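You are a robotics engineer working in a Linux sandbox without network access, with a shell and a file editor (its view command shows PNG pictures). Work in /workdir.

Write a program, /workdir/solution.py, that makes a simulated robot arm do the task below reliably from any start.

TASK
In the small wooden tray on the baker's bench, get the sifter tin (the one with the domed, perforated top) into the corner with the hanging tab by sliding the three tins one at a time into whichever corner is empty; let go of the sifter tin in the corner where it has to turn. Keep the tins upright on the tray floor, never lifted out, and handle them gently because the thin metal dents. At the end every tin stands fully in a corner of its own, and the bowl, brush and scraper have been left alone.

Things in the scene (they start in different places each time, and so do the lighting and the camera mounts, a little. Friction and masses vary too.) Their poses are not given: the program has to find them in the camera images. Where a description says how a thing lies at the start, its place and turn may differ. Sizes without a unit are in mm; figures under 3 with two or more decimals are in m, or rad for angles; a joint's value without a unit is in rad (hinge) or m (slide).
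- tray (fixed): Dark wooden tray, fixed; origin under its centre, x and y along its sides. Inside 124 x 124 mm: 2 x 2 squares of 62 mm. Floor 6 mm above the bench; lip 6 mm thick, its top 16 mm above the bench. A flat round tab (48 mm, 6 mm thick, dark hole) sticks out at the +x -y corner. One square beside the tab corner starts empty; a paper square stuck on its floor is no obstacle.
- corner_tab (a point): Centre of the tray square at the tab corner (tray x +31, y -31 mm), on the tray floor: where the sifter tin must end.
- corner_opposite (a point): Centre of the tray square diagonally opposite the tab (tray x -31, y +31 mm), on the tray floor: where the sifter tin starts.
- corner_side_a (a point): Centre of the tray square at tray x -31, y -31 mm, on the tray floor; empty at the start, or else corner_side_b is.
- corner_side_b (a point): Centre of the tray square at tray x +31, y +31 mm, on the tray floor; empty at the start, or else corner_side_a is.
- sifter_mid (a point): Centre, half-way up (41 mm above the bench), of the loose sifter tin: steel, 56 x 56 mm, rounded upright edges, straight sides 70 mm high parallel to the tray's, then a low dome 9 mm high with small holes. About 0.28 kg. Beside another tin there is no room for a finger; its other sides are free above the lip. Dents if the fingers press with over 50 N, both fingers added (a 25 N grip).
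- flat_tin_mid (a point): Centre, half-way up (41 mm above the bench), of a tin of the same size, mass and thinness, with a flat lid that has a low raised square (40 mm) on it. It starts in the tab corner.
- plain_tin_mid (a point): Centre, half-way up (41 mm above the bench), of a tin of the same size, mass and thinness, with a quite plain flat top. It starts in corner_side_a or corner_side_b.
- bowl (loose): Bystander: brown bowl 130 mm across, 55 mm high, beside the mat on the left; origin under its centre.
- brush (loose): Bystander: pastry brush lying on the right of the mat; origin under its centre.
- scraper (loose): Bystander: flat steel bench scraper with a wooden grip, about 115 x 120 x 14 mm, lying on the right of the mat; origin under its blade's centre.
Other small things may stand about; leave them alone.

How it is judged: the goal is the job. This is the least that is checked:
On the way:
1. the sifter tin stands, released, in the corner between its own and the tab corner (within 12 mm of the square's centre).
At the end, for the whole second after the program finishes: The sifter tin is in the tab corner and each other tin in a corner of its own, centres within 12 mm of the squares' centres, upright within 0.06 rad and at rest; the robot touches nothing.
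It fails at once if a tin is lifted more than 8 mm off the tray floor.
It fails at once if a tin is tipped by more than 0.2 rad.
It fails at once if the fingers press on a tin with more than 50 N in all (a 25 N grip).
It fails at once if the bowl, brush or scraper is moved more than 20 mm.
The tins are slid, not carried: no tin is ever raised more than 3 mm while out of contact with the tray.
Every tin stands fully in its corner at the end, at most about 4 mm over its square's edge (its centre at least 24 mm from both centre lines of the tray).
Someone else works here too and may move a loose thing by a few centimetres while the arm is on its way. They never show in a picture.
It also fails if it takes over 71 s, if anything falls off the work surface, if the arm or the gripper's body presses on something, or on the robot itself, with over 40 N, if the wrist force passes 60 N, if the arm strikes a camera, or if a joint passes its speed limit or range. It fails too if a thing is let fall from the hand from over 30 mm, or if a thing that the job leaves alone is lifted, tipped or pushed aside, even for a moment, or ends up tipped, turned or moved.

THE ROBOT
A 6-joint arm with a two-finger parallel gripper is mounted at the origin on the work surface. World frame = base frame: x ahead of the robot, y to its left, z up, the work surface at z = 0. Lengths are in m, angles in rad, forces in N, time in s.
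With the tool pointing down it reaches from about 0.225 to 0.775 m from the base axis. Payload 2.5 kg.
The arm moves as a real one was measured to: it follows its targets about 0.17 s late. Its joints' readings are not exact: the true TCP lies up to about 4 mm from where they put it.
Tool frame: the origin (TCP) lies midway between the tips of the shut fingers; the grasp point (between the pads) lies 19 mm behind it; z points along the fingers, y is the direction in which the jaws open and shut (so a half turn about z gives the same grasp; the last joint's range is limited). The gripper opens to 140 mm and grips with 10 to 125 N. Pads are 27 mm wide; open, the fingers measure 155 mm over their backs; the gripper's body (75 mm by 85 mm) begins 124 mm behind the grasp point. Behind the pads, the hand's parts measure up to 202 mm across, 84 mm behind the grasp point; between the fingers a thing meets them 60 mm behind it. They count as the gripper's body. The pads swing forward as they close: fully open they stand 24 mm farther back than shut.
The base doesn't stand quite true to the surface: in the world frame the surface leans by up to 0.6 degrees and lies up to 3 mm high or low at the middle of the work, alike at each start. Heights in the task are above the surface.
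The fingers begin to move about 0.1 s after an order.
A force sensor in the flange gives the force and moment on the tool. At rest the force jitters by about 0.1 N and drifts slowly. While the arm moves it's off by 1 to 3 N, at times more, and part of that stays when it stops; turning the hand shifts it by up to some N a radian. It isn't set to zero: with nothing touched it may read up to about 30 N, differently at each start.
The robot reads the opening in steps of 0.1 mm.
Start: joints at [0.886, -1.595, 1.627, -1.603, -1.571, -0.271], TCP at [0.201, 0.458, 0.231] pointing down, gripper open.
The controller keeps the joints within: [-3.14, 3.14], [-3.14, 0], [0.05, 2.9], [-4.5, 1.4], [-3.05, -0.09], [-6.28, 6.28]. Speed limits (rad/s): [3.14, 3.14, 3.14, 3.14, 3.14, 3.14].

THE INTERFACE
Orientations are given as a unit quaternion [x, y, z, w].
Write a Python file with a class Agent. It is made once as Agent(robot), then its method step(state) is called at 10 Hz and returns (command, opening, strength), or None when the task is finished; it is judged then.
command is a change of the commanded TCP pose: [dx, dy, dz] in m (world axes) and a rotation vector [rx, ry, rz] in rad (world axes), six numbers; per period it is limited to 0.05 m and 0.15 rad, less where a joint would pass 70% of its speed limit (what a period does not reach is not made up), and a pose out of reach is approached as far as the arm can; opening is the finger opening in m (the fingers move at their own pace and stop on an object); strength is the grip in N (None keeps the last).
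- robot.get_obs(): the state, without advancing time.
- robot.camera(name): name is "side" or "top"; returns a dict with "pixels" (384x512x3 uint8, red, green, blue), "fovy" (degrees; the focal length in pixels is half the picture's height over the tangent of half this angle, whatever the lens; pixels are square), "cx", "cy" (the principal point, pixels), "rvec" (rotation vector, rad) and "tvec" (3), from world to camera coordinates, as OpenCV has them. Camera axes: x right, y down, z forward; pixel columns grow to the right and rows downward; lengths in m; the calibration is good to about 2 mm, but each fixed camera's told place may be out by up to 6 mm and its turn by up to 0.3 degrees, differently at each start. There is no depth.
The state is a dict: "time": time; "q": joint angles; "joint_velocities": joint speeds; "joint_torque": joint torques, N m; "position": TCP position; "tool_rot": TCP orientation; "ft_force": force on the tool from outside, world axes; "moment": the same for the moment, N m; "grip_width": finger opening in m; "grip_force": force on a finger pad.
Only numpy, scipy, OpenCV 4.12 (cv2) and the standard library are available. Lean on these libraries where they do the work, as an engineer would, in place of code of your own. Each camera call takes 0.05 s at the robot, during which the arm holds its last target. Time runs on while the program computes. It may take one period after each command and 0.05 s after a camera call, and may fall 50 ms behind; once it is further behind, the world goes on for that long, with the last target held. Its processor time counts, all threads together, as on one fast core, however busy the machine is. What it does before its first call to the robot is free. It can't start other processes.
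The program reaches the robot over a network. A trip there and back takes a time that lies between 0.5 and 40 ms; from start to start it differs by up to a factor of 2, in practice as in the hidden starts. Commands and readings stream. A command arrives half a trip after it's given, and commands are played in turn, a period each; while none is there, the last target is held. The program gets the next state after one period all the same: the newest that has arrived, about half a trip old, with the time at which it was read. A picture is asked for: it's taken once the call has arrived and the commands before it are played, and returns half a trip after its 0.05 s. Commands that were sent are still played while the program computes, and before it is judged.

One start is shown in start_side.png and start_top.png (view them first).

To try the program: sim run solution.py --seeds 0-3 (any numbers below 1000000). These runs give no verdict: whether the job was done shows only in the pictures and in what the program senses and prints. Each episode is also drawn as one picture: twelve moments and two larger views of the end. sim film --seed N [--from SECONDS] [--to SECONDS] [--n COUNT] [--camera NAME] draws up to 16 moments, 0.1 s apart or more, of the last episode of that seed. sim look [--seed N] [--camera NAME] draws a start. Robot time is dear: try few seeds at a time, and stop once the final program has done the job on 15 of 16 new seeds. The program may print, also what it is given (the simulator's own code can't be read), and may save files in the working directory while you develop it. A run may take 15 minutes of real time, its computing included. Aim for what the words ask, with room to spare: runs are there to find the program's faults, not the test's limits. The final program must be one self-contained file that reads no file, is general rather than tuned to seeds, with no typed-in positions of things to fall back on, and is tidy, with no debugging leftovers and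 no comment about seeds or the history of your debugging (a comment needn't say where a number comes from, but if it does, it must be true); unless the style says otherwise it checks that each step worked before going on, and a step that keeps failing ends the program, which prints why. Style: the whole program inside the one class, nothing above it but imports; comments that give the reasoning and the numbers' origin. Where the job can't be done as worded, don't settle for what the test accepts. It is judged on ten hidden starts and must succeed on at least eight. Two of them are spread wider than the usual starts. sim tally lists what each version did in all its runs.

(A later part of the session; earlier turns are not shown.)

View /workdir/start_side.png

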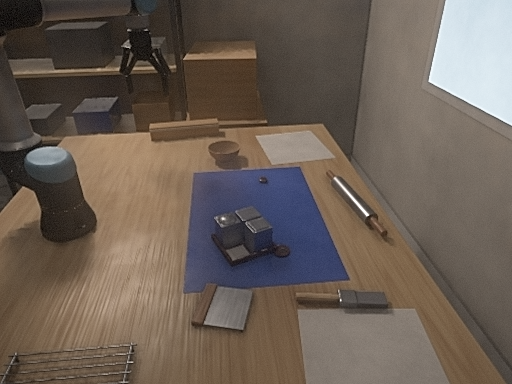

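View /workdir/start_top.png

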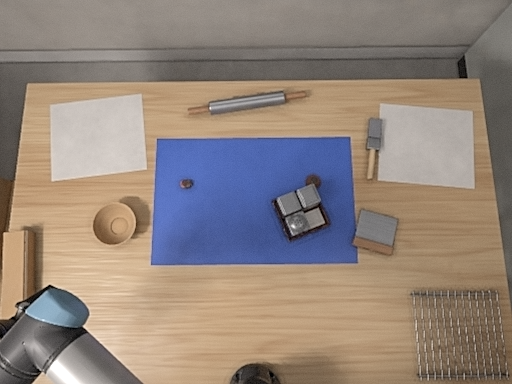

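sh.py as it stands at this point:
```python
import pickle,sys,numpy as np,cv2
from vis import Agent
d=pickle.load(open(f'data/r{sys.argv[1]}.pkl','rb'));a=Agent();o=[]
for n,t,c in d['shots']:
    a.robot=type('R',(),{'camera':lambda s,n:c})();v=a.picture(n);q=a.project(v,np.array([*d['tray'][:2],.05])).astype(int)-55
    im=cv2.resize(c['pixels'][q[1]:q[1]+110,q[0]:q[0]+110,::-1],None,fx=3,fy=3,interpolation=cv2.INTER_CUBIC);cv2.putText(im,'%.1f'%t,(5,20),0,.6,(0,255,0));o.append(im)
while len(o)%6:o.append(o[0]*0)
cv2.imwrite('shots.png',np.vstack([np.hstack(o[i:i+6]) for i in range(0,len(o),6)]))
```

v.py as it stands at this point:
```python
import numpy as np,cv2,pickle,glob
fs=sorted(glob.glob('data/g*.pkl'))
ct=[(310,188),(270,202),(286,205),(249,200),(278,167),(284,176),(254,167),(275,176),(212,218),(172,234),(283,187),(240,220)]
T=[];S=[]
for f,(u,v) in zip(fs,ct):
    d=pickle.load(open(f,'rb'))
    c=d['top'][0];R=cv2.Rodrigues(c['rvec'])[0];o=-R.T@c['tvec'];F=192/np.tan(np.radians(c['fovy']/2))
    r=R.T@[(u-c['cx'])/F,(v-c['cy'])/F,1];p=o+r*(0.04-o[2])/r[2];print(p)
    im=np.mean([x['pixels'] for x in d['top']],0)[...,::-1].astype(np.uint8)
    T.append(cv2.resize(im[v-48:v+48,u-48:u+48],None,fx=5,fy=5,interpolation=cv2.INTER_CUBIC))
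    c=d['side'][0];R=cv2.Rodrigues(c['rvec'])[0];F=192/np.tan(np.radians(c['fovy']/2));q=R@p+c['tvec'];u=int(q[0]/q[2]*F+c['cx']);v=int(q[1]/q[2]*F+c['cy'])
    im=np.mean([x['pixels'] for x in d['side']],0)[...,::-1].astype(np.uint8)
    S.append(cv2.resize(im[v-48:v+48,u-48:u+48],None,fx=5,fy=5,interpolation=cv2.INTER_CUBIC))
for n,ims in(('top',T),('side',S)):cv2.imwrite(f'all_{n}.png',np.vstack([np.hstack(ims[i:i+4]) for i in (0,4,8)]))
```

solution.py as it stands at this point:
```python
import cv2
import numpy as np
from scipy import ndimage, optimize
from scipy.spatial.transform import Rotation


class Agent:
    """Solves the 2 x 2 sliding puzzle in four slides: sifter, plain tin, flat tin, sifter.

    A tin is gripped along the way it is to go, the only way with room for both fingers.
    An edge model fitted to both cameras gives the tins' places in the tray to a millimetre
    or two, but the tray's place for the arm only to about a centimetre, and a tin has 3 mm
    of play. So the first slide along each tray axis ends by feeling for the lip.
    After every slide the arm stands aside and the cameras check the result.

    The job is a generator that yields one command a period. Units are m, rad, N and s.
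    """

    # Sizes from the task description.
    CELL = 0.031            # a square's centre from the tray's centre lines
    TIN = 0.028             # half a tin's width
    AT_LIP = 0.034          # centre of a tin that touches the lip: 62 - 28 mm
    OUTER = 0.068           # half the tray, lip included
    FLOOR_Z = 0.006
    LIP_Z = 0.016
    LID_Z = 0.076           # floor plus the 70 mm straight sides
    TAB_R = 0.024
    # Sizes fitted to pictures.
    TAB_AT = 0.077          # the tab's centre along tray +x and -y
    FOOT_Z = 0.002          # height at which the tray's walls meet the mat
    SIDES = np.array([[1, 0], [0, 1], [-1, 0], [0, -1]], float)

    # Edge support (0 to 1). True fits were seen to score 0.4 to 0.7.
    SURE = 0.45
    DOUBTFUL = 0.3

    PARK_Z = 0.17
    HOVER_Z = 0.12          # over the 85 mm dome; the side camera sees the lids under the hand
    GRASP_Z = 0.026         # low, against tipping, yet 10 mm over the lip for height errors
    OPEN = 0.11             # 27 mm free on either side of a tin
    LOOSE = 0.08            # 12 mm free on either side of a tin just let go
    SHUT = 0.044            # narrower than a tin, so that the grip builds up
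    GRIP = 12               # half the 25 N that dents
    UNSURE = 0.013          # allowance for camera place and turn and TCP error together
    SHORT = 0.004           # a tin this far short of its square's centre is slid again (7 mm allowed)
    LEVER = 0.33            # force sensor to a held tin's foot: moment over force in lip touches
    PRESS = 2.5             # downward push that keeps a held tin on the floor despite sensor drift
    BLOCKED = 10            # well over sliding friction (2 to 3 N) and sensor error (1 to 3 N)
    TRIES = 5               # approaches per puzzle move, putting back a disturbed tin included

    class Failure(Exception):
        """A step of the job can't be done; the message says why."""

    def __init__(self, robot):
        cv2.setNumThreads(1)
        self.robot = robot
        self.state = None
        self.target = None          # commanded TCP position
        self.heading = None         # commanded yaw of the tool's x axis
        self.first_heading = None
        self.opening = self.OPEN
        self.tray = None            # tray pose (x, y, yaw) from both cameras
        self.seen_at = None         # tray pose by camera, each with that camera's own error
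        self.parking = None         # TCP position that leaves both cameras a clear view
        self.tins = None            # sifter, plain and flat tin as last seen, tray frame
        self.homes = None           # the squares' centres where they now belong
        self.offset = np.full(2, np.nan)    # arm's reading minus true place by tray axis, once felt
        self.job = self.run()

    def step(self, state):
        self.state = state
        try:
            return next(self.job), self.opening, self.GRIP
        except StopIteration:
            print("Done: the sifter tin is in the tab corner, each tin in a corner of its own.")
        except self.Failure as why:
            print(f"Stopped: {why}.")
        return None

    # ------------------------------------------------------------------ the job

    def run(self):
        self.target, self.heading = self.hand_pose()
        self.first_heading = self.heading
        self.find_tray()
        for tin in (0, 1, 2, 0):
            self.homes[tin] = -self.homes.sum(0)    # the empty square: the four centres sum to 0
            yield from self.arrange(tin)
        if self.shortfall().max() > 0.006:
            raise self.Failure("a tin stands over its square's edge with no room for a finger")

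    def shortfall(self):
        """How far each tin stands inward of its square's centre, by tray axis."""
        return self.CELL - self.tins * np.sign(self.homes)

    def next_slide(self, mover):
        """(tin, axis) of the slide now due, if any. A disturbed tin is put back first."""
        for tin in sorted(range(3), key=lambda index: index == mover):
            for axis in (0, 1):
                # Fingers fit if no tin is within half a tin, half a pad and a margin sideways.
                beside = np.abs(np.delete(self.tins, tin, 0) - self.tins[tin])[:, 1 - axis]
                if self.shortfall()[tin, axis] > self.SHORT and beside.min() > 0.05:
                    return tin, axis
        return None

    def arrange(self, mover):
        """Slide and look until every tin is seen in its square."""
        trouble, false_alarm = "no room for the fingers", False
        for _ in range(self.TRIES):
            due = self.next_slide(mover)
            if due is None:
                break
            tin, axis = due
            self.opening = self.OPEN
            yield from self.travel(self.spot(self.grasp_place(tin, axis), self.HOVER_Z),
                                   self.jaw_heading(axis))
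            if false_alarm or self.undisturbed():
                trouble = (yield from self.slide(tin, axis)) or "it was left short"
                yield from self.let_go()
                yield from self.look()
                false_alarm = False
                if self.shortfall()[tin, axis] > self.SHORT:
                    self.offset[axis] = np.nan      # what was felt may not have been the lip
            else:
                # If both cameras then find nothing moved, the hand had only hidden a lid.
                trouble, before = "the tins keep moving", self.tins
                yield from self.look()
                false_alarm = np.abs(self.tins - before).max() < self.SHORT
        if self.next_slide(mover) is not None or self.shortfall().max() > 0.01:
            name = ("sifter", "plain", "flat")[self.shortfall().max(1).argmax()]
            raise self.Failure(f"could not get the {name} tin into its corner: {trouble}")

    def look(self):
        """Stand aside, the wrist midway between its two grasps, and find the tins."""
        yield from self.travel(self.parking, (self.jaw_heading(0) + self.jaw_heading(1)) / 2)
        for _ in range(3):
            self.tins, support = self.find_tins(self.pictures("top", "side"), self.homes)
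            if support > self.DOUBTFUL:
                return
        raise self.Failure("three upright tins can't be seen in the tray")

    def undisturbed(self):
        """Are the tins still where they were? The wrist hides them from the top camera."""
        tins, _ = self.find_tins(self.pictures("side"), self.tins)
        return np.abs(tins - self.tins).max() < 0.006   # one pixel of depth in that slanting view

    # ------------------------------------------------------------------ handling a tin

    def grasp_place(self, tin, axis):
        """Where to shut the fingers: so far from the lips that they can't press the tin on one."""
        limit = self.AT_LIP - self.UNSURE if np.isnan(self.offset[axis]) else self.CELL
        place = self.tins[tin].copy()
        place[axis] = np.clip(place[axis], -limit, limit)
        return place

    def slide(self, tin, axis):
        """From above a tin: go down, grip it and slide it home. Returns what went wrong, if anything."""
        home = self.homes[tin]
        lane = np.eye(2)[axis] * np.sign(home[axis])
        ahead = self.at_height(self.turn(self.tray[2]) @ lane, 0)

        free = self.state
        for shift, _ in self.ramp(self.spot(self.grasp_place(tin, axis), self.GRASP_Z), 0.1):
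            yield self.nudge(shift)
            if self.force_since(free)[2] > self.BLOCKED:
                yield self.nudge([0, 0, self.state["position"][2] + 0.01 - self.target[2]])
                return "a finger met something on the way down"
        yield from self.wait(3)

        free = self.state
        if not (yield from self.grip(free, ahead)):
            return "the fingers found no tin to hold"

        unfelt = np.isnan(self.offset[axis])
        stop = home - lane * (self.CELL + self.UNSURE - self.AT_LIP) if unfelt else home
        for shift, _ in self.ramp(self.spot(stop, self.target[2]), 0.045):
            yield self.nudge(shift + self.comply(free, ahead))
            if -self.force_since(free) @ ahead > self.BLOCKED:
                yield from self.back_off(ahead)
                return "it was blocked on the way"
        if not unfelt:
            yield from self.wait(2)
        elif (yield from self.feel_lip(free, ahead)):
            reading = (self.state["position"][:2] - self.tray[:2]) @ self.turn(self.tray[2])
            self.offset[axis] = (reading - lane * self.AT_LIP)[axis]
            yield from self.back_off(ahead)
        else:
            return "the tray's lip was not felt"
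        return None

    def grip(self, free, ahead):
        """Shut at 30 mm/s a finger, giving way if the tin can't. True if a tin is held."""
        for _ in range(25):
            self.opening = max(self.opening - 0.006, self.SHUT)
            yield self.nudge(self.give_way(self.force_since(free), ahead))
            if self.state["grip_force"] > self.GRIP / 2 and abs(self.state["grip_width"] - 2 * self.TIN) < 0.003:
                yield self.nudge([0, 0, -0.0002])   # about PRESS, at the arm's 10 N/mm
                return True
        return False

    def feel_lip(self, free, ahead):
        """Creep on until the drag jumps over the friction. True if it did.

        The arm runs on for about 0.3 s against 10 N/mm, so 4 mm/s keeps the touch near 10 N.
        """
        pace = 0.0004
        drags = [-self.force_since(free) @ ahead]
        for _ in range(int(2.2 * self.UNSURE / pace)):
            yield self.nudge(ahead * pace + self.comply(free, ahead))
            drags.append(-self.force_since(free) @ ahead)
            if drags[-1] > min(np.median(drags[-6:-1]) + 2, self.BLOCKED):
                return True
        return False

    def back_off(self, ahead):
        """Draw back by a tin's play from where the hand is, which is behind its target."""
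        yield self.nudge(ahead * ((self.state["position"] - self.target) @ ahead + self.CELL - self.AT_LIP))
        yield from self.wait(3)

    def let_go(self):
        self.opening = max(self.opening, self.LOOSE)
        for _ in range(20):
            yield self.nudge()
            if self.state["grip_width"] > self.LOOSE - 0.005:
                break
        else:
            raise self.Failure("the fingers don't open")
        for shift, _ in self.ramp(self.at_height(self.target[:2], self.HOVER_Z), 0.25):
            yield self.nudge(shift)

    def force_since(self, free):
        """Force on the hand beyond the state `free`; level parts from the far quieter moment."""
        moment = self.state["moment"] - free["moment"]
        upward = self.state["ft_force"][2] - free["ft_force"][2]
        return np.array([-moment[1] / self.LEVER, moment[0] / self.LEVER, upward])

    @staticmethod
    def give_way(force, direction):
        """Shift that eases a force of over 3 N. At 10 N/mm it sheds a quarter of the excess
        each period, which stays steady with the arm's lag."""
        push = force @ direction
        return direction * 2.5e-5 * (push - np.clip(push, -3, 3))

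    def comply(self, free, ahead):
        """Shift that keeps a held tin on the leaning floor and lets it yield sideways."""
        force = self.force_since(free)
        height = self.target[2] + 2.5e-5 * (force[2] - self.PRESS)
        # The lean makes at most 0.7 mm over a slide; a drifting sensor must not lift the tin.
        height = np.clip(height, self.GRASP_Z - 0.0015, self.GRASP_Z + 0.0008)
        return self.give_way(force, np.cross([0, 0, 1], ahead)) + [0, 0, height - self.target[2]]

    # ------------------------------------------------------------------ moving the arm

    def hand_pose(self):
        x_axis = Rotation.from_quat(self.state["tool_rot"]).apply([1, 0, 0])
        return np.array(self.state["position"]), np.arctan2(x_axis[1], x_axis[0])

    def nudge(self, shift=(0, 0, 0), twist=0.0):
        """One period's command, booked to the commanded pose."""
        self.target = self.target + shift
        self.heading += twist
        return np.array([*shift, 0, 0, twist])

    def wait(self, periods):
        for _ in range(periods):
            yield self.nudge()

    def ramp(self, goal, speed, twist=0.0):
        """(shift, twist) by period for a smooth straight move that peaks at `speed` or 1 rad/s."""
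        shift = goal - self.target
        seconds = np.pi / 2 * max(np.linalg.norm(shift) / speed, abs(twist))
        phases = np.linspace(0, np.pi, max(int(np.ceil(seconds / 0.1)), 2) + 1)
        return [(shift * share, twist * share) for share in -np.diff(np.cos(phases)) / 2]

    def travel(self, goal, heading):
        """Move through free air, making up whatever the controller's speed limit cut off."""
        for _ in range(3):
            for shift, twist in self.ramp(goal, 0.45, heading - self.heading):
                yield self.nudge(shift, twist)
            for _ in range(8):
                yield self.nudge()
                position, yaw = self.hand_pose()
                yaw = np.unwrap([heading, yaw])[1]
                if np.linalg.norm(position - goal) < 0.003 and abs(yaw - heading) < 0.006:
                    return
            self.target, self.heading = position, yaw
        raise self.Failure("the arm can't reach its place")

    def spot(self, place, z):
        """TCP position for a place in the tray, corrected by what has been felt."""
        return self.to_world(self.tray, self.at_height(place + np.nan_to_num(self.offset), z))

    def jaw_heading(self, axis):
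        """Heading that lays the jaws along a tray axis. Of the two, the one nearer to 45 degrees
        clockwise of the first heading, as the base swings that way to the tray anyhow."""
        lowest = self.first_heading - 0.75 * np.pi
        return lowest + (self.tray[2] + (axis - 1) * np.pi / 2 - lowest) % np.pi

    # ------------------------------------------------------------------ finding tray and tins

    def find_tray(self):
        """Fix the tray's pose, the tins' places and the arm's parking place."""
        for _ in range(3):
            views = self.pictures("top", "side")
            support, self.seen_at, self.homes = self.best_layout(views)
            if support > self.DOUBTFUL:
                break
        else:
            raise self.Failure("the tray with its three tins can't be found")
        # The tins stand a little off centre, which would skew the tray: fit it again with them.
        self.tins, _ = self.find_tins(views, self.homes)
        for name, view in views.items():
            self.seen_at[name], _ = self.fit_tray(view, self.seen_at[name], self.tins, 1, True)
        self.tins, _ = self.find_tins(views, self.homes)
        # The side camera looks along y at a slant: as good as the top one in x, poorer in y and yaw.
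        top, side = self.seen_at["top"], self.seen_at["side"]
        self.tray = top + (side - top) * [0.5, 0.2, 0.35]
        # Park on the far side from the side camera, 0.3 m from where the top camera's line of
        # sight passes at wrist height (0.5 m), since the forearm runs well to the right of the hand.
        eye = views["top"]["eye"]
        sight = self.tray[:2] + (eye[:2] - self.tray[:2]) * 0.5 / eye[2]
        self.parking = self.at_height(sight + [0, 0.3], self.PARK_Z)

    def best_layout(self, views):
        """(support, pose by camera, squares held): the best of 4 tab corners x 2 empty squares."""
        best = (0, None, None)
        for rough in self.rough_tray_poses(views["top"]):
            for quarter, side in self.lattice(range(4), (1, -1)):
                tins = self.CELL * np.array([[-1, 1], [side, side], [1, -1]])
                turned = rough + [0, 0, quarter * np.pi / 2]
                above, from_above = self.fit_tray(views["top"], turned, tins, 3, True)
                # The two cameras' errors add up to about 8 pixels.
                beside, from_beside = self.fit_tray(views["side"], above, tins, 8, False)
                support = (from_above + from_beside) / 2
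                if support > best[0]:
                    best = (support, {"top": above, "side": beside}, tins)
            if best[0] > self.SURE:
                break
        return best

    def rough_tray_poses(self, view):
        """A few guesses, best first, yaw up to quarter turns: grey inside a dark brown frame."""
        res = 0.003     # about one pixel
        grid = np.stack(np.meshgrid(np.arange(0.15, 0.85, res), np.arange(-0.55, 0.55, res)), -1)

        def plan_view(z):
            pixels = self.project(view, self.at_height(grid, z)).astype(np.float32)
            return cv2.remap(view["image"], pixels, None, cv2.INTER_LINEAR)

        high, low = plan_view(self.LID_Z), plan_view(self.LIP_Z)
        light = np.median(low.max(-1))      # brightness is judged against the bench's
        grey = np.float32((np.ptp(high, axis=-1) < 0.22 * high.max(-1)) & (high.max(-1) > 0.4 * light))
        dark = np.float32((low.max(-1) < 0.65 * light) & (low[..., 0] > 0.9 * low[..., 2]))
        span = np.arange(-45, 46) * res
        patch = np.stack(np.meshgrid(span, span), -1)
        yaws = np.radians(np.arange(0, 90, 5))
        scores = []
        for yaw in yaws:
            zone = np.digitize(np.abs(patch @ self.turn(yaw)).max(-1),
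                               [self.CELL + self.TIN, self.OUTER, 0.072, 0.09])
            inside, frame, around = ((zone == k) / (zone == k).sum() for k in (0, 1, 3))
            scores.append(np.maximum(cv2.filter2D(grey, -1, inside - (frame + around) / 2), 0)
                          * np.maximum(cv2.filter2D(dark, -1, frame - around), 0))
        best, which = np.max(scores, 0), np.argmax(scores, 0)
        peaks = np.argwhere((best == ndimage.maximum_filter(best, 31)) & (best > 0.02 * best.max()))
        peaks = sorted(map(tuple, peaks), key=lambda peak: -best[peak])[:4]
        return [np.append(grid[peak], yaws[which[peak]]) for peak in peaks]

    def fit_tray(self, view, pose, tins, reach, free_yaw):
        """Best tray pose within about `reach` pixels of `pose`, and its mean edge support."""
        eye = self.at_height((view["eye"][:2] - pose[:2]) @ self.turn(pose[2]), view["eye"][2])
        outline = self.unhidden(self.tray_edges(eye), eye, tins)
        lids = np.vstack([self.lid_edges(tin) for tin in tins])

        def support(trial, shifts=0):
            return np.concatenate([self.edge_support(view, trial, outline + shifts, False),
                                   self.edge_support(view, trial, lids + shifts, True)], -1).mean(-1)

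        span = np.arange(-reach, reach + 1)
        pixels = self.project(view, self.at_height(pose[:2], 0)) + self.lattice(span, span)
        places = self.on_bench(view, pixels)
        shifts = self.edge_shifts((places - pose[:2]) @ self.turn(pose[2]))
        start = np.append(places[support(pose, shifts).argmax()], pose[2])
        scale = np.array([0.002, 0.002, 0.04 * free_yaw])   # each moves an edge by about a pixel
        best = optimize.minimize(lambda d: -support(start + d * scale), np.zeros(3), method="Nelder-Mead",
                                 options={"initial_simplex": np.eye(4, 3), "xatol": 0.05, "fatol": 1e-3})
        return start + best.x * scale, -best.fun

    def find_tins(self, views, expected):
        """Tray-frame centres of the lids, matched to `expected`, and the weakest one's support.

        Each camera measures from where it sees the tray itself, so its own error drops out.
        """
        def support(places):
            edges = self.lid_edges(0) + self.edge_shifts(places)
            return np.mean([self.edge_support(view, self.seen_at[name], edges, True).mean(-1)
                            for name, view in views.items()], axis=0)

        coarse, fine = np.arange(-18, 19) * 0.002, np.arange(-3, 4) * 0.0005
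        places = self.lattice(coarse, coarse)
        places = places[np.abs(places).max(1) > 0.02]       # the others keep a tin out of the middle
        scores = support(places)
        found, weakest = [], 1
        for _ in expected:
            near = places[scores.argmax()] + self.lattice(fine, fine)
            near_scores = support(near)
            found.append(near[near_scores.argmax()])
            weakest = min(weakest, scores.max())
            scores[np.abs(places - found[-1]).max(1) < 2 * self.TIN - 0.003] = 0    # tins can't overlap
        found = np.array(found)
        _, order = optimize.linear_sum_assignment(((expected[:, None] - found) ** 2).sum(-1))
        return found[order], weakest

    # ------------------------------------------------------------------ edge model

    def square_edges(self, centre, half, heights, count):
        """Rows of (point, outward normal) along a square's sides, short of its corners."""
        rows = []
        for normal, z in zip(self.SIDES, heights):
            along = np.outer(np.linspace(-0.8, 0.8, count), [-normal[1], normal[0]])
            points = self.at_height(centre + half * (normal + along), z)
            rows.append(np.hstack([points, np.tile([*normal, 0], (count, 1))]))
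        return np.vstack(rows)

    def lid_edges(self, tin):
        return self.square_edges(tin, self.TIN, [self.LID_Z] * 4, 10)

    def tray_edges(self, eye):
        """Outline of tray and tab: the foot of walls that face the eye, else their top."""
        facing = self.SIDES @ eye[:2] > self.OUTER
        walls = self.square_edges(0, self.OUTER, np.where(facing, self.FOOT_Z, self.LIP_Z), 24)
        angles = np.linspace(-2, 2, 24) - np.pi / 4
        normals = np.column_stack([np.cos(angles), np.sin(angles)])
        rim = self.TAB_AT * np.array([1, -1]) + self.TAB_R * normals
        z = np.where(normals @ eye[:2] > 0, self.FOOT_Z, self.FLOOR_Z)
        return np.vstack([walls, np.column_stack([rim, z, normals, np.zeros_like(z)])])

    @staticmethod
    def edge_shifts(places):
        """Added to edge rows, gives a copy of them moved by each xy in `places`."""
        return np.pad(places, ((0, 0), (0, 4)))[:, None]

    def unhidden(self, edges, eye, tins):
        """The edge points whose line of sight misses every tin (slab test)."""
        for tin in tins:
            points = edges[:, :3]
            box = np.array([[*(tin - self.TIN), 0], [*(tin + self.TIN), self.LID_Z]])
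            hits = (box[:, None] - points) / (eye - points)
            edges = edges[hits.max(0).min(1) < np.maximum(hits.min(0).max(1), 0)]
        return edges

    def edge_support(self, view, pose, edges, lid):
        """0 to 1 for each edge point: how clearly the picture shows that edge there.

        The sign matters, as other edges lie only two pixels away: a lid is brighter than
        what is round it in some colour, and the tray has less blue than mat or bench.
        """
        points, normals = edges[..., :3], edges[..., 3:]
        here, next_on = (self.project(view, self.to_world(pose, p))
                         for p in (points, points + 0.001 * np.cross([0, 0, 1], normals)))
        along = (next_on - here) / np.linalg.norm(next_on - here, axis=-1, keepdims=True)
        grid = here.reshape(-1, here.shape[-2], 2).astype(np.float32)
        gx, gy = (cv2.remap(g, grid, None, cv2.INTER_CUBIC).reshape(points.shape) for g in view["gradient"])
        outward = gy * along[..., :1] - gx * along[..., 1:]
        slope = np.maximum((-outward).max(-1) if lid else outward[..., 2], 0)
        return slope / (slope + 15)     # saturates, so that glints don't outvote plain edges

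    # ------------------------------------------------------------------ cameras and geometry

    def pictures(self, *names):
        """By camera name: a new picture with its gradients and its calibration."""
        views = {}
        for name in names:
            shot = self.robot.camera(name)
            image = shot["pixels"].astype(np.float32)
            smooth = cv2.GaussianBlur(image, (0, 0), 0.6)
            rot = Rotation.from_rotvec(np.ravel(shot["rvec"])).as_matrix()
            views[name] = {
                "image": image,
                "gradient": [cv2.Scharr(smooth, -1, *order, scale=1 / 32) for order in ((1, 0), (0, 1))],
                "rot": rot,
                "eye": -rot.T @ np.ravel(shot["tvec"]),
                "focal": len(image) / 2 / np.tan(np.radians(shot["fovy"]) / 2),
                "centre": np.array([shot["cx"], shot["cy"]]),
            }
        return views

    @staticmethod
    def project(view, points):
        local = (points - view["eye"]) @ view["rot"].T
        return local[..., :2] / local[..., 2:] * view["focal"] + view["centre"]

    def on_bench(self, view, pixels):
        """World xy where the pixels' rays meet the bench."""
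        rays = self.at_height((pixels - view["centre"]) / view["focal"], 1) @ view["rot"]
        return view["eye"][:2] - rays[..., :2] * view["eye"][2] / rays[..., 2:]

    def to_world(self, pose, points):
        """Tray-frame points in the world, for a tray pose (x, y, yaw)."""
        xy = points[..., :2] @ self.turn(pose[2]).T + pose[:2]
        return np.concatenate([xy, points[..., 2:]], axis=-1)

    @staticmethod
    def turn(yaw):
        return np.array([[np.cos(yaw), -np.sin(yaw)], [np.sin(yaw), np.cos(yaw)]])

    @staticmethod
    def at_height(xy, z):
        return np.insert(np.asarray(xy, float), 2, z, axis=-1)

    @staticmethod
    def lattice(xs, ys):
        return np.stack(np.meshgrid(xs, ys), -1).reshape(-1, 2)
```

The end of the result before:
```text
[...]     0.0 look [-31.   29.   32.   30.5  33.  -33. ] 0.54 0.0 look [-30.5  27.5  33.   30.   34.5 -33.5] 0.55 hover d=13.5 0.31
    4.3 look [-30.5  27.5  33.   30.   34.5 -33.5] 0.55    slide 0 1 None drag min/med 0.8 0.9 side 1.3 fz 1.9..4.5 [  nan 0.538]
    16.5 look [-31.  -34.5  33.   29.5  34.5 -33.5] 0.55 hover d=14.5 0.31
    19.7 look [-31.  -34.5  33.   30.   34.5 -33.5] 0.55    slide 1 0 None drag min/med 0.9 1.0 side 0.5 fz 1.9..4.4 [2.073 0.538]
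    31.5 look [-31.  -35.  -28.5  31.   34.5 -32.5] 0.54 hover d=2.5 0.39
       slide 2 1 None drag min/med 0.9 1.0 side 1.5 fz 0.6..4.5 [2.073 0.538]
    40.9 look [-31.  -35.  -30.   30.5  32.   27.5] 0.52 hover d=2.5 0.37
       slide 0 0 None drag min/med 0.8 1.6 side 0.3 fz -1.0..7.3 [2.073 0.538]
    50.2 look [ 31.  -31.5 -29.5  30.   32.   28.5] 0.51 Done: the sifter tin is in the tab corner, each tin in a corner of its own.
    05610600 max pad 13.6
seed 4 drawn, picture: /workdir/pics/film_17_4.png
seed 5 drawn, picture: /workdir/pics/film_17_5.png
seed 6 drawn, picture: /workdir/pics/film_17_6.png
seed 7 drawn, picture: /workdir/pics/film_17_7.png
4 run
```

```bash
cd /workdir; cat > sh.py <<'E'
import pickle,sys,numpy as np,cv2
from solution import Agent
o=[]
for k in sys.argv[1:]:
  d=pickle.load(open(f'data/r{k}.pkl','rb'));a=Agent(None)
  for n,t,c in d['shots'][:10]:
    a.robot=type('R',(),{'camera':lambda s,n:c})();v=a.pictures(n)[n];po=d['seen'][n];q=a.project(v,np.array([*po[:2],.05])).astype(int)-40
    im=cv2.resize(c['pixels'][q[1]:q[1]+80,q[0]:q[0]+80,::-1],None,fx=5,fy=5,interpolation=cv2.INTER_CUBIC);cv2.putText(im,'%.1f'%t,(5,20),0,.6,(0,255,0));o.append(im)
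    eye=a.at_height((v["eye"][:2]-po[:2])@a.turn(po[2]),v["eye"][2])
    for p in (a.project(v,a.to_world(po,a.tray_edges(eye)[::2,:3]))-q+.5)*5-.5:cv2.circle(im,tuple(np.round(p).astype(int)),1,(0,255,0),-1)
while len(o)%5:o.append(o[0]*0)
cv2.imwrite('shots.png',np.vstack([np.hstack(o[i:i+5]) for i in range(0,len(o),5)]))
E
python3 sh.py 04057489 05610600
```

View /workdir/shots.png

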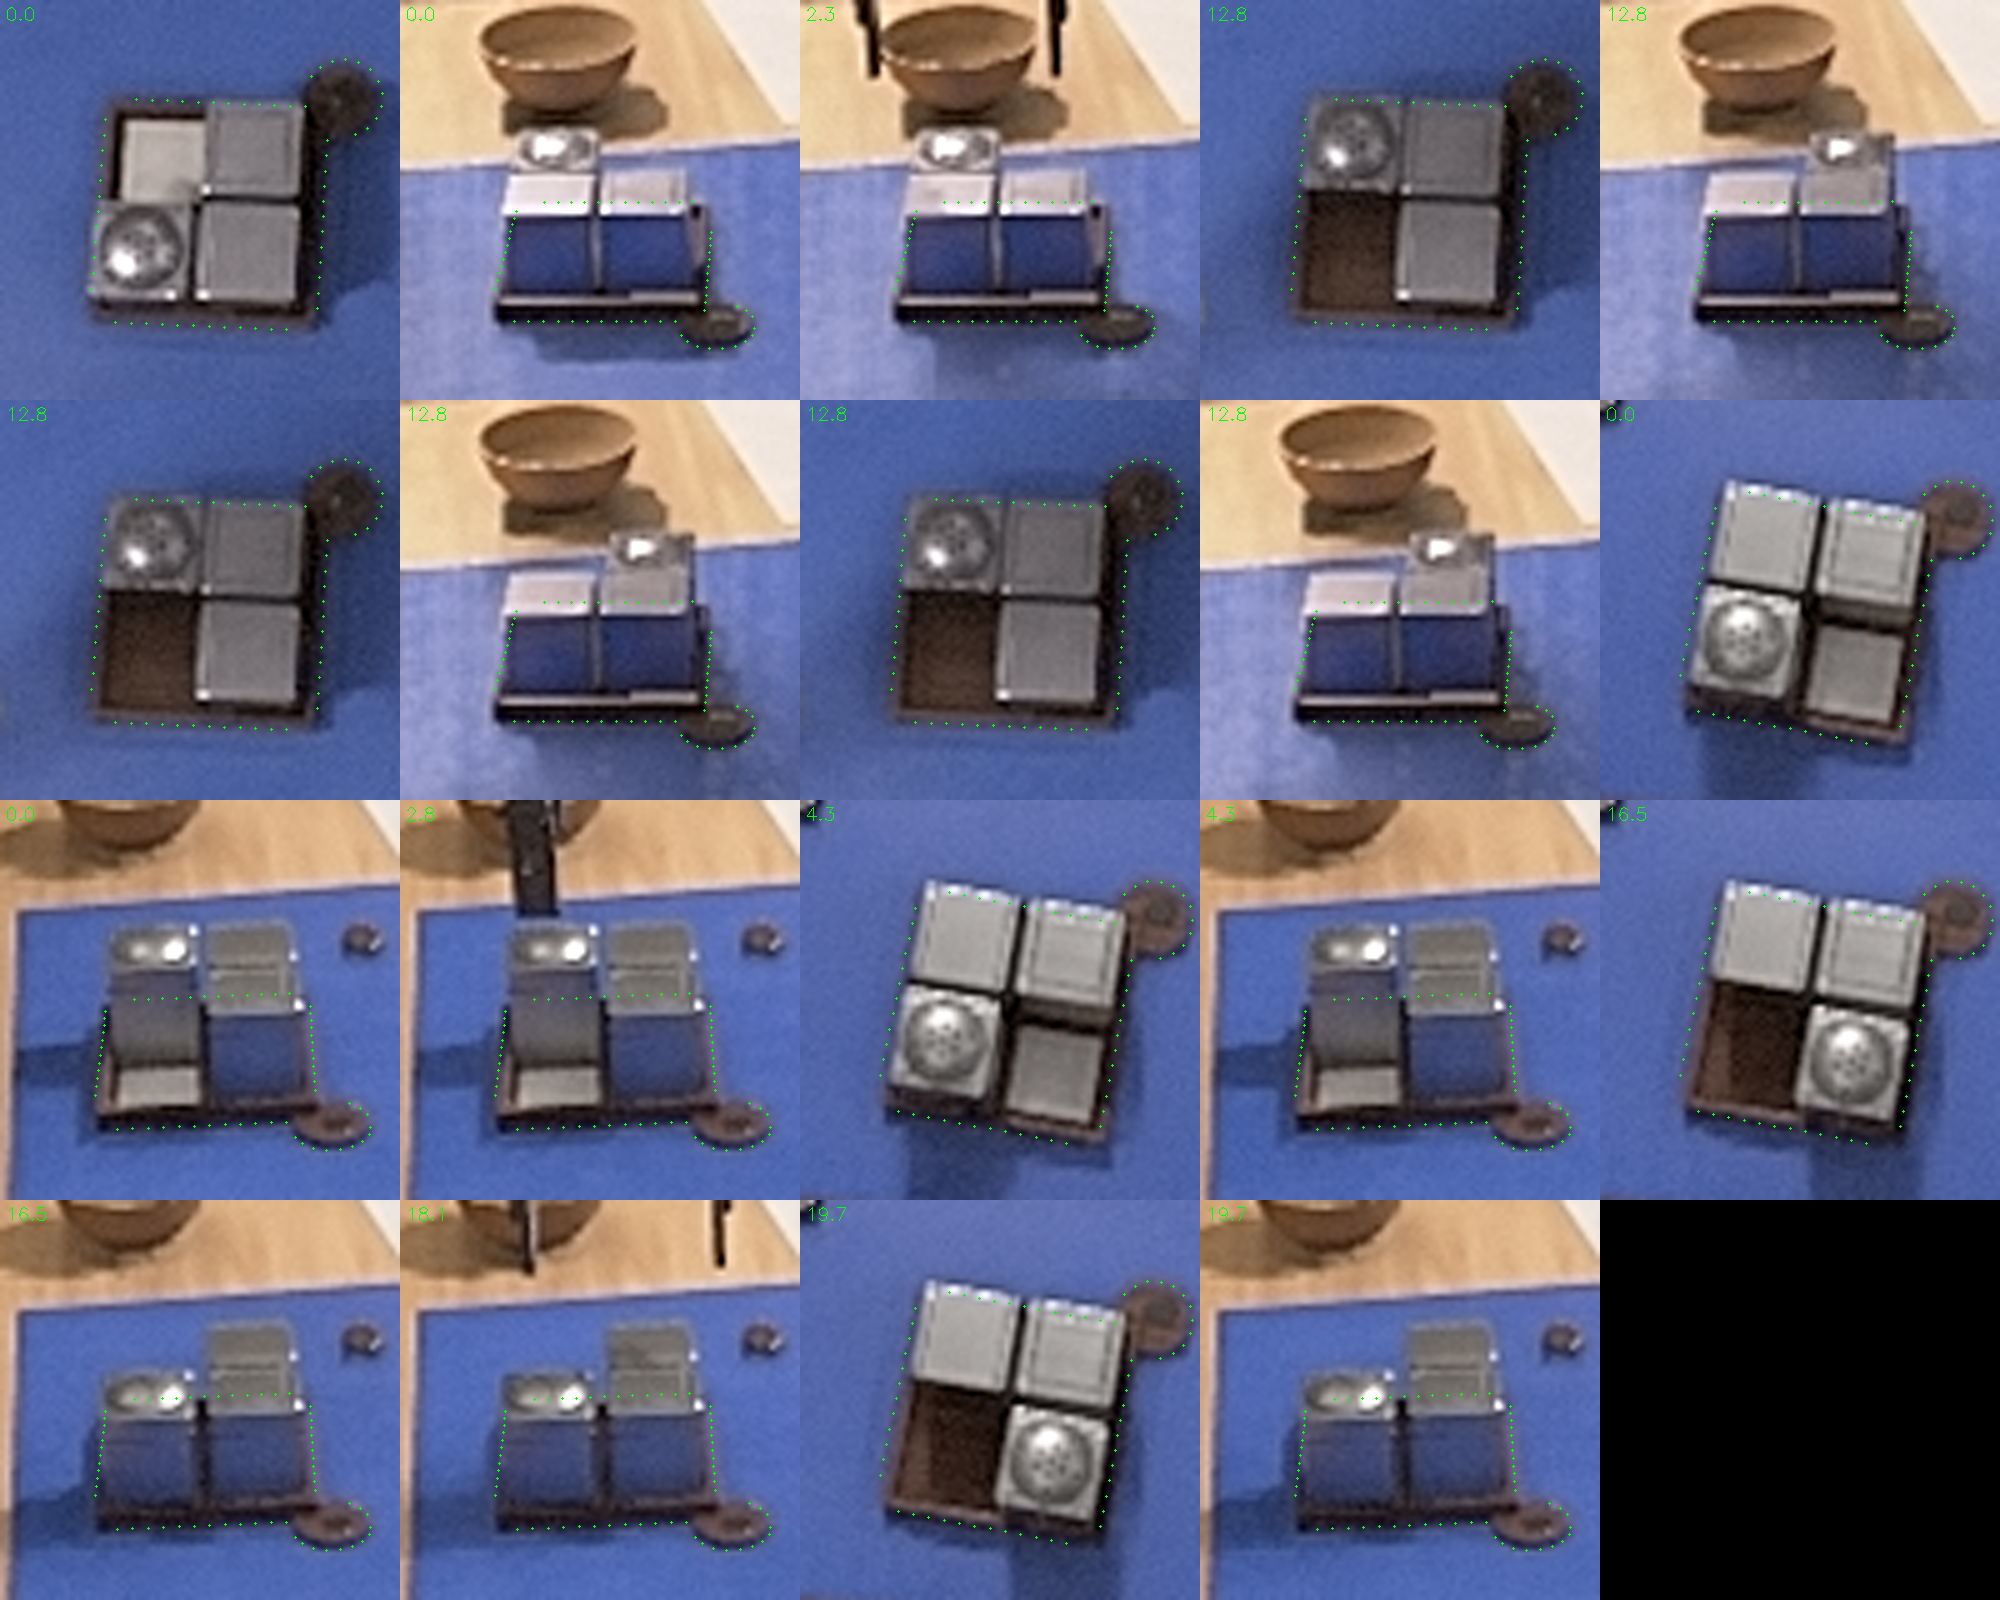

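```bash
cd /workdir; cat > t3.py <<'E'
import pickle,glob,numpy as np,sys
np.set_printoptions(precision=2,suppress=True,linewidth=220)
src=open('solution.py').read()
old="(-outward).max(-1) if lid else outward[..., 2]"
C="(outward[...,2]-outward[...,0])"
for lid,tr in [("(-outward).max(-1)","outward[...,2]"),("(-outward).max(-1)",C),(f"np.maximum((-outward).max(-1),{C})",C),(f"np.maximum((-outward).max(-1),{C})",f"np.maximum({C},.3*outward[...,2])"),(f"np.maximum((-outward).max(-1),{C})","outward[...,2]-.6*outward[...,0]")]:
    ns={};exec(src.replace(old,f"{lid} if lid else {tr}"),ns);A=ns['Agent'];print('==',lid,'|',tr)
    dev=[];dy=[];sc=[];mg=[]
    for f in sorted(glob.glob('data/g*.pkl')):
        d=pickle.load(open(f,'rb'));a=A(type('R',(),{'camera':lambda s,n:d[n][0]})())
        S=[];ft=a.fit_tray
        def w(*x):
            r=ft(*x);S.append(r[1]);return r
        a.fit_tray=w;a.find_tray();S=np.sort(np.reshape(S[:16],(8,2)).mean(1));sc.append(S[-1]);mg.append(S[-1]-S[-2])
        dev.append((a.tins-a.homes)*1e3);dy.append(np.degrees(a.seen_at['top'][2]-a.seen_at['side'][2]))
    print('start dev rms %.2f max %.1f  yaw diff rms %.2f max %.2f score min %.2f margin min %.3f'%(np.std(dev),np.abs(dev).max(),np.std(dy),np.abs(dy).max(),min(sc),min(mg)))
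    dev=[];ws=[];hv=[]
    for f in sorted(glob.glob('data/r*.pkl')):
        d=pickle.load(open(f,'rb'));G={}
        for n,t,c in d['shots']:G.setdefault(t,{})[n]=c
        z={l[1]['time']:l[1]['position'] for l in d['log']}
        for t,g in G.items():
            R=type('R',(),{'camera':lambda s,n:g[n]})()
            if t==0:a=A(R);a.find_tray();continue
            a.robot=R
            if np.linalg.norm(z[t][:2]-a.tray[:2])>.1:
                a.tins,w_=a.find_tins(a.pictures('top','side'),a.tins);ws.append(w_);dev.append(np.abs(a.tins)*1e3-31)
            else:hv.append(np.abs(a.find_tins(a.pictures('side'),a.tins)[0]-a.tins).max()*1e3)
    print('look dev rms %.2f max %.1f weakest %.2f'%(np.std(dev),np.abs(dev).max(),min(ws)),'hover',np.sort(hv)[::-1][:8])
E
python3 t3.py
```

```text
== (-outward).max(-1) | outward[...,2]
start dev rms 1.35 max 3.5  yaw diff rms 0.76 max 1.58 score min 0.50 margin min 0.025
look dev rms 1.54 max 4.0 weakest 0.29 hover [14.5 14.  13.5 12.   5.5  4.5  3.   3. ]
== (-outward).max(-1) | (outward[...,2]-outward[...,0])
start dev rms 0.70 max 1.5  yaw diff rms 0.52 max 0.91 score min 0.47 margin min 0.020
look dev rms 1.13 max 3.0 weakest 0.29 hover [13.5 12.  12.  10.5  6.   4.   3.   2.5]
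== np.maximum((-outward).max(-1),(outward[...,2]-outward[...,0])) | (outward[...,2]-outward[...,0])
start dev rms 0.70 max 1.5  yaw diff rms 0.42 max 0.82 score min 0.49 margin min 0.019
look dev rms 1.08 max 3.0 weakest 0.38 hover [11.5  6.   5.5  5.   3.5  3.   2.5  2.5]
== np.maximum((-outward).max(-1),(outward[...,2]-outward[...,0])) | np.maximum((outward[...,2]-outward[...,0]),.3*outward[...,2])
start dev rms 0.72 max 1.5  yaw diff rms 0.30 max 0.69 score min 0.49 margin min 0.019
look dev rms 1.05 max 3.0 weakest 0.37 hover [12.   5.5  5.5  3.5  3.   3.   2.5  2.5]
== np.maximum((-outward).max(-1),(outward[...,2]-outward[...,0])) | outward[...,2]-.6*outward[...,0]
start dev rms 0.97 max 2.5  yaw diff rms 0.42 max 0.89 score min 0.50 margin min 0.023
look dev rms 1.10 max 2.5 weakest 0.38 hover [12.   5.5  5.   4.   4.   3.   3.   2.5]
```

```bash
cd /workdir; python3 - <<'E'
s=open('solution.py').read()
def rep(a,b):
    global s
    assert s.count(a)==1,a
    s=s.replace(a,b)
rep('''        The sign matters, as other edges lie only two pixels away: a lid is brighter than
        what is round it in some colour, and the tray has less blue than mat or bench.
''','''        The sign matters, as other edges lie only two pixels away. Lids and tray are less blue
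        than the mat. Failing that, a lid is brighter than what is round it and the tray darker,
        though that counts for little, since it is true of the lip's inner edge as well.
''')
rep('''        slope = np.maximum((-outward).max(-1) if lid else outward[..., 2], 0)
''','''        by_colour = outward[..., 2] - outward[..., 0]
        by_light = (-outward).max(-1) if lid else 0.3 * outward[..., 2]
        slope = np.maximum(by_colour, by_light).clip(0)
''')
rep('''        def support(places):
            edges = self.lid_edges(0) + self.edge_shifts(places)
            return np.mean([self.edge_support(view, self.seen_at[name], edges, True).mean(-1)
                            for name, view in views.items()], axis=0)

''','')
rep('''and the weakest one's support.

        Each camera measures from where it sees the tray itself, so its own error drops out.
        """
''','''and the weakest one's support."""
''')
rep("scores = support(places)","scores = self.lid_support(views, places)")
rep('''            near_scores = support(near)
            found.append(near[near_scores.argmax()])
''','''            found.append(near[self.lid_support(views, near).argmax()])
''')
rep('''        return found[order], weakest
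''','''        return found[order], weakest

    def lid_support(self, views, places):
        """Edge support for a lid at each place in the tray. Each camera measures from where
        it sees the tray itself, so its own error drops out."""
        edges = self.lid_edges(0) + self.edge_shifts(places)
        return np.mean([self.edge_support(view, self.seen_at[name], edges, True).mean(-1)
                        for name, view in views.items()], axis=0)

    def unevenness(self, view, pose, tin):
        """Spread of brightness over a lid's middle: large on the dome, small on a flat top."""
        span = np.linspace(-0.013, 0.013, 10)   # inside the flat tin's 40 mm raised square
        points = self.to_world(pose, self.at_height(tin + self.lattice(span, span), self.LID_Z))
        pixels = self.project(view, points)[None].astype(np.float32)
        return cv2.remap(view["image"], pixels, None, cv2.INTER_LINEAR).mean(-1).std()
''')
rep('''        """(support, pose by camera, squares held): the best of 4 tab corners x 2 empty squares."""
        best = (0, None, None)
''','''        """(support, pose by camera, squares held): the best of 4 tab corners x 2 empty squares."""
        best, best_merit = (0, None, None), 0
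''')
rep('''                if support > best[0]:
                    best = (support, {"top": above, "side": beside}, tins)
''','''                # The tab is faint off the mat; the dome also tells the two ends apart.
                dome, flat = (self.unevenness(views["top"], above, tin) for tin in tins[::2])
                merit = support + 0.05 * (dome - flat) / (dome + flat + 1)
                if merit > best_merit:
                    best, best_merit = (support, {"top": above, "side": beside}, tins), merit
''')
rep('''        """Are the tins still where they were? The wrist hides them from the top camera."""
        tins, _ = self.find_tins(self.pictures("side"), self.tins)
        return np.abs(tins - self.tins).max() < 0.006   # one pixel of depth in that slanting view
''','''        """Are the tins still where they were? The wrist hides them from the top camera, and the
        side camera alone is vague about depth, so only a clearly better place counts as a move."""
        views = self.pictures("side")
        found, _ = self.find_tins(views, self.tins)
        span = np.arange(-3, 4) * 0.001
        stayed = [self.lid_support(views, tin + self.lattice(span, span)).max() for tin in self.tins]
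        return np.all(stayed > 0.88 * self.lid_support(views, found))
''')
rep("True fits were seen to score 0.4 to 0.7.","True fits score about 0.35 (a lid in shadow) to 0.7.")
rep("DOUBTFUL = 0.3","DOUBTFUL = 0.25")
open('solution.py','w').write(s)
E
cat > dist.py <<'E'

Dbg=Agent
class Agent(Dbg):
    # the robot itself displaces a tin, then carries on with its stale belief
    n=0
    def arrange(s,mover):
        s.n+=1
        if s.n==WHEN:
            empty=s.homes[mover];tin=(mover+2)%3 if OTHER else mover
            homes=s.homes.copy();axis=np.abs(empty-s.tins[tin]).argmax()
            s.opening=s.OPEN
            yield from s.travel(s.spot(s.grasp_place(tin,axis),s.HOVER_Z),s.jaw_heading(axis))
            for d,_ in s.ramp(s.spot(s.grasp_place(tin,axis),s.GRASP_Z),.1):yield s.nudge(d)
            yield from s.wait(3)
            yield from s.grip(s.state,np.zeros(3))
            g=s.tins[tin].copy();g[axis]-=np.sign(g[axis])*DIST
            for d,_ in s.ramp(s.spot(g,s.GRASP_Z),.05):yield s.nudge(d)
            yield from s.wait(2)
            yield from s.let_go()
            print('DISPLACED',tin,axis)
        yield from Dbg.arrange(s,mover)
E
(cat solution.py dbg.py dist.py; echo "WHEN,OTHER,DIST=1,1,.025") > dev.py; sim run dev.py --seeds 5
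(cat solution.py dbg.py dist.py; echo "WHEN,OTHER,DIST=1,0,.03") > dev.py; sim run dev.py --seeds 7
```

```text
seed 5: stopped at 28.46 s: the force at the wrist passed 60 N (28.46 s, 0.44 s of it while the program computed)
  peaks (forces smoothed over 0.04 s; joint_speed as a share of its limit): {'wrist_N': 69.91, 'joint_speed': 0.46}
  printed:
    layout 0.55 {'top': array([0.494, 0.134, 6.14 ]), 'side': array([0.493, 0.141, 6.14 ])}
    0.0 look [-31.5  31.5 -31.  -32.   31.  -31. ] 0.46 0.0 look [-32.   31.5 -31.  -32.   30.5 -31. ] 0.45 DISPLACED 2 1
    hover d=21.0 0.42
    11.6 look [-32.5  31.  -30.5 -32.   32.   -9.5] 0.43 hover d=6.5 0.39
       slide 2 1 None drag min/med 0.9 1.1 side 1.1 fz 1.5..3.6 [  nan 0.903]
    22.8 look [ 27.   24.  -31.  -32.   31.5 -32.5] 0.42 hover d=35.5 0.38
    25.9 look [ 26.5  22.5 -31.  -32.   31.  -32.5] 0.42 
seed 5 drawn, picture: /workdir/pics/film_18_5.png
1 run
seed 7: ran (52.3 s, 0.42 s of it while the program computed)
  peaks (forces smoothed over 0.04 s; joint_speed as a share of its limit): {'wrist_N': 7.45, 'joint_speed': 0.55}
  printed:
    layout 0.58 {'top': array([0.475, 0.054, 6.228]), 'side': array([0.473, 0.058, 6.228])}
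    0.0 look [-31.5  31.   32.   31.5  31.5 -31.5] 0.60 0.0 look [-31.5  31.   32.   31.5  32.  -31.5] 0.60 DISPLACED 0 1
    hover d=34.5 0.49
    9.4 look [-31.   -2.5  32.   31.5  32.  -31.5] 0.62 hover d=2.0 0.48
       slide 0 1 None drag min/med 0.8 0.8 side 1.0 fz 2.0..4.1 [  nan 3.611]
    20.0 look [-31.  -32.   31.5  31.5  32.5 -31.5] 0.62 hover d=2.0 0.47
       slide 1 0 None drag min/med 0.7 0.8 side 0.1 fz 1.9..5.0 [0.881 3.611]
    32.2 look [-30.5 -32.  -30.5  30.5  32.5 -31. ] 0.59 hover d=4.0 0.46
       slide 2 1 None drag min/med 0.9 0.9 side 1.7 fz 0.7..4.3 [0.881 3.611]
    41.5 look [-30.5 -32.  -30.5  30.5  32.   30. ] 0.59 hover d=65.5 0.23
       slide 0 0 None drag min/med 0.9 1.5 side 0.3 fz -0.4..6.7 [0.881 3.611]
    50.9 look [ 31.  -31.  -30.5  29.5  32.   30.5] 0.58 Done: the sifter tin is in the tab corner, each tin in a corner of its own.
    05610600 max pad 13.7
seed 7 drawn, picture: /workdir/pics/film_19_7.png
1 run
```

View /workdir/pics/film_18_5.png

```bash
cd /workdir; cat > t4.py <<'E'
import pickle,glob,numpy as np,cv2
from solution import Agent as A
np.set_printoptions(precision=2,suppress=True,linewidth=220)
def cases():
    for f in sorted(glob.glob('data/g*.pkl')):
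        d=pickle.load(open(f,'rb'));a=A(type('R',(),{'camera':lambda s,n:d[n][0]})());a.find_tray();yield f,0,a,a.pictures('top','side'),a.homes
    for f in sorted(glob.glob('data/r*.pkl')):
        d=pickle.load(open(f,'rb'));G={}
        for n,t,c in d['shots']:G.setdefault(t,{})[n]=c
        z={l[1]['time']:l[1]['position'] for l in d['log']}
        for t,g in G.items():
            R=type('R',(),{'camera':lambda s,n:g[n]})()
            if t==0:a=A(R);a.find_tray();continue
            a.robot=R
            if np.linalg.norm(z[t][:2]-a.tray[:2])>.1:
                V=a.pictures('top','side');a.tins,_=a.find_tins(V,a.tins);yield f,t,a,V,a.tins
            else:yield f,t,a,a.pictures('side'),a.tins
if __name__=='__main__':
  for f,t,a,V,T in cases():
    if len(V)<2:continue
    c=np.arange(-18,19)*.002;P=a.lattice(c,c);P=P[np.abs(P).max(1)>.02];S=a.lid_support(V,P);D=np.abs(P[:,None]-T).max(-1)
    col=[]
    for n,v in V.items():
        sp=np.linspace(-.023,.023,8);px=np.array([a.project(v,a.to_world(a.seen_at[n],a.at_height(x+a.lattice(sp,sp),a.LID_Z))) for x in T],np.float32)
        I=cv2.remap(v['image'],px,None,1);col+=[np.percentile(np.ptp(I,axis=-1)/I.max(-1),90,axis=1).max(),np.percentile(I.max(-1),10,axis=1).min()]
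    print(f[5:14],'%4.1f'%t,'true %.2f ghost any %.2f empty %.2f'%(min(S[D[:,i]<.005].max() for i in range(3)),S[D.min(1)>.012].max(),S[D.min(1)>.053].max(initial=0)),np.array(col))
E
python3 t4.py
```

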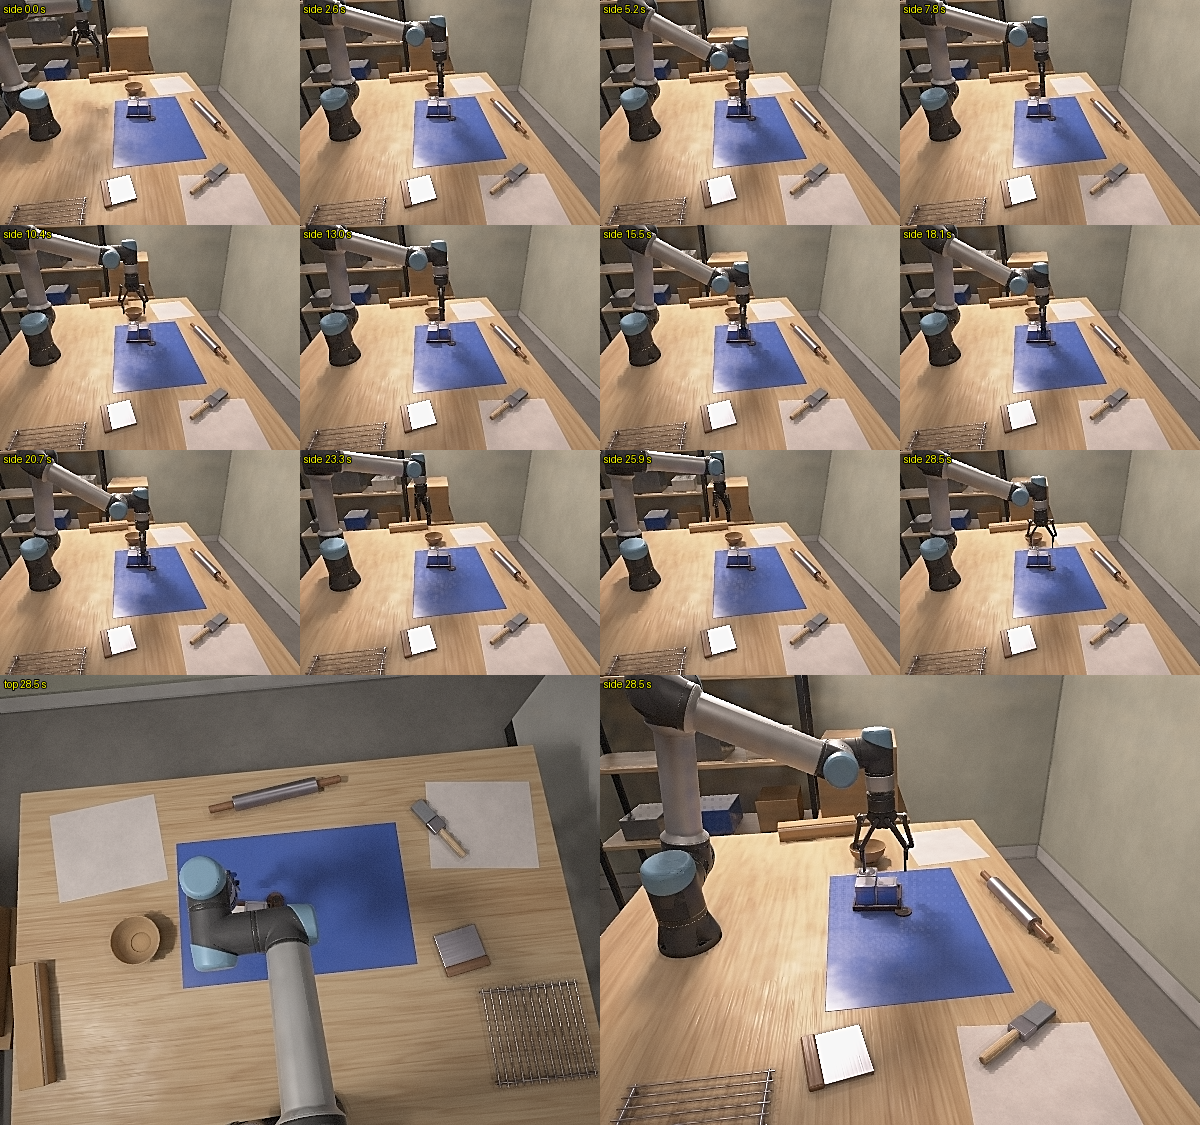

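```text
g00698236  0.0 true 0.63 ghost any 0.44 empty 0.21 [  0.07  90.64   0.1  112.04]
g00712735  0.0 true 0.63 ghost any 0.46 empty 0.26 [  0.06 104.44   0.1  127.73]
g01207694  0.0 true 0.64 ghost any 0.46 empty 0.32 [  0.06 103.92   0.09 151.89]
g01617061  0.0 true 0.63 ghost any 0.47 empty 0.26 [  0.06  92.     0.12 104.94]
g02983622  0.0 true 0.55 ghost any 0.40 empty 0.28 [  0.08  92.7    0.13 100.31]
g03201924  0.0 true 0.65 ghost any 0.47 empty 0.31 [  0.06 107.68   0.12 126.61]
g03790880  0.0 true 0.51 ghost any 0.41 empty 0.20 [  0.08  78.48   0.11 104.93]
g03851301  0.0 true 0.61 ghost any 0.44 empty 0.29 [  0.07  80.75   0.13 135.93]
g04057489  0.0 true 0.45 ghost any 0.43 empty 0.40 [  0.1   81.66   0.12 141.13]
g04187539  0.0 true 0.42 ghost any 0.43 empty 0.26 [  0.05  88.31   0.31 132.96]
g05023110  0.0 true 0.63 ghost any 0.45 empty 0.28 [  0.07  97.09   0.12 107.27]
g05610600  0.0 true 0.61 ghost any 0.45 empty 0.33 [  0.05  99.71   0.15 104.76]
r00712735 12.3 true 0.59 ghost any 0.45 empty 0.26 [  0.06  98.98   0.14 114.31]
r00712735 23.9 true 0.55 ghost any 0.45 empty 0.29 [  0.08  98.89   0.13 113.03]
r00712735 36.2 true 0.61 ghost any 0.45 empty 0.19 [  0.08 102.35   0.11 116.37]
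r00712735 47.9 true 0.62 ghost any 0.43 empty 0.25 [  0.07 103.08   0.1  108.36]
r02983622 13.9 true 0.48 ghost any 0.39 empty 0.17 [ 0.09 83.36  0.19 99.61]
r02983622 26.9 true 0.47 ghost any 0.39 empty 0.20 [ 0.09 83.15  0.19 98.24]
r02983622 30.2 true 0.47 ghost any 0.39 empty 0.20 [ 0.09 84.15  0.19 99.3 ]
r02983622 39.6 true 0.46 ghost any 0.39 empty 0.19 [ 0.09 84.53  0.19 98.99]
r02983622 42.8 true 0.47 ghost any 0.39 empty 0.19 [ 0.09 84.27  0.18 99.75]
r02983622 52.2 true 0.57 ghost any 0.39 empty 0.24 [  0.08  94.64   0.14 101.81]
r04057489 12.8 true 0.37 ghost any 0.41 empty 0.26 [  0.13  75.69   0.2  109.62]
r05023110 13.2 true 0.65 ghost any 0.49 empty 0.25 [  0.07  97.69   0.13 101.66]
r05023110 25.1 true 0.64 ghost any 0.47 empty 0.27 [  0.07  99.81   0.13 102.18]
r05023110 34.5 true 0.64 ghost any 0.43 empty 0.23 [  0.07 104.03   0.12 105.68]
r05023110 44.0 true 0.53 ghost any 0.47 empty 0.29 [  0.07 102.4    0.12 109.45]
r05610600  9.4 true 0.62 ghost any 0.45 empty 0.00 [ 0.06 98.26  0.16 96.02]
r05610600 20.0 true 0.62 ghost any 0.46 empty 0.25 [  0.06  94.49   0.15 101.39]
r05610600 32.2 true 0.59 ghost any 0.46 empty 0.29 [ 0.06 94.8   0.16 96.76]
r05610600 41.5 true 0.59 ghost any 0.47 empty 0.31 [ 0.06 94.61  0.17 95.88]
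r05610600 50.9 true 0.58 ghost any 0.47 empty 0.33 [  0.06 102.84   0.15 101.05]
```

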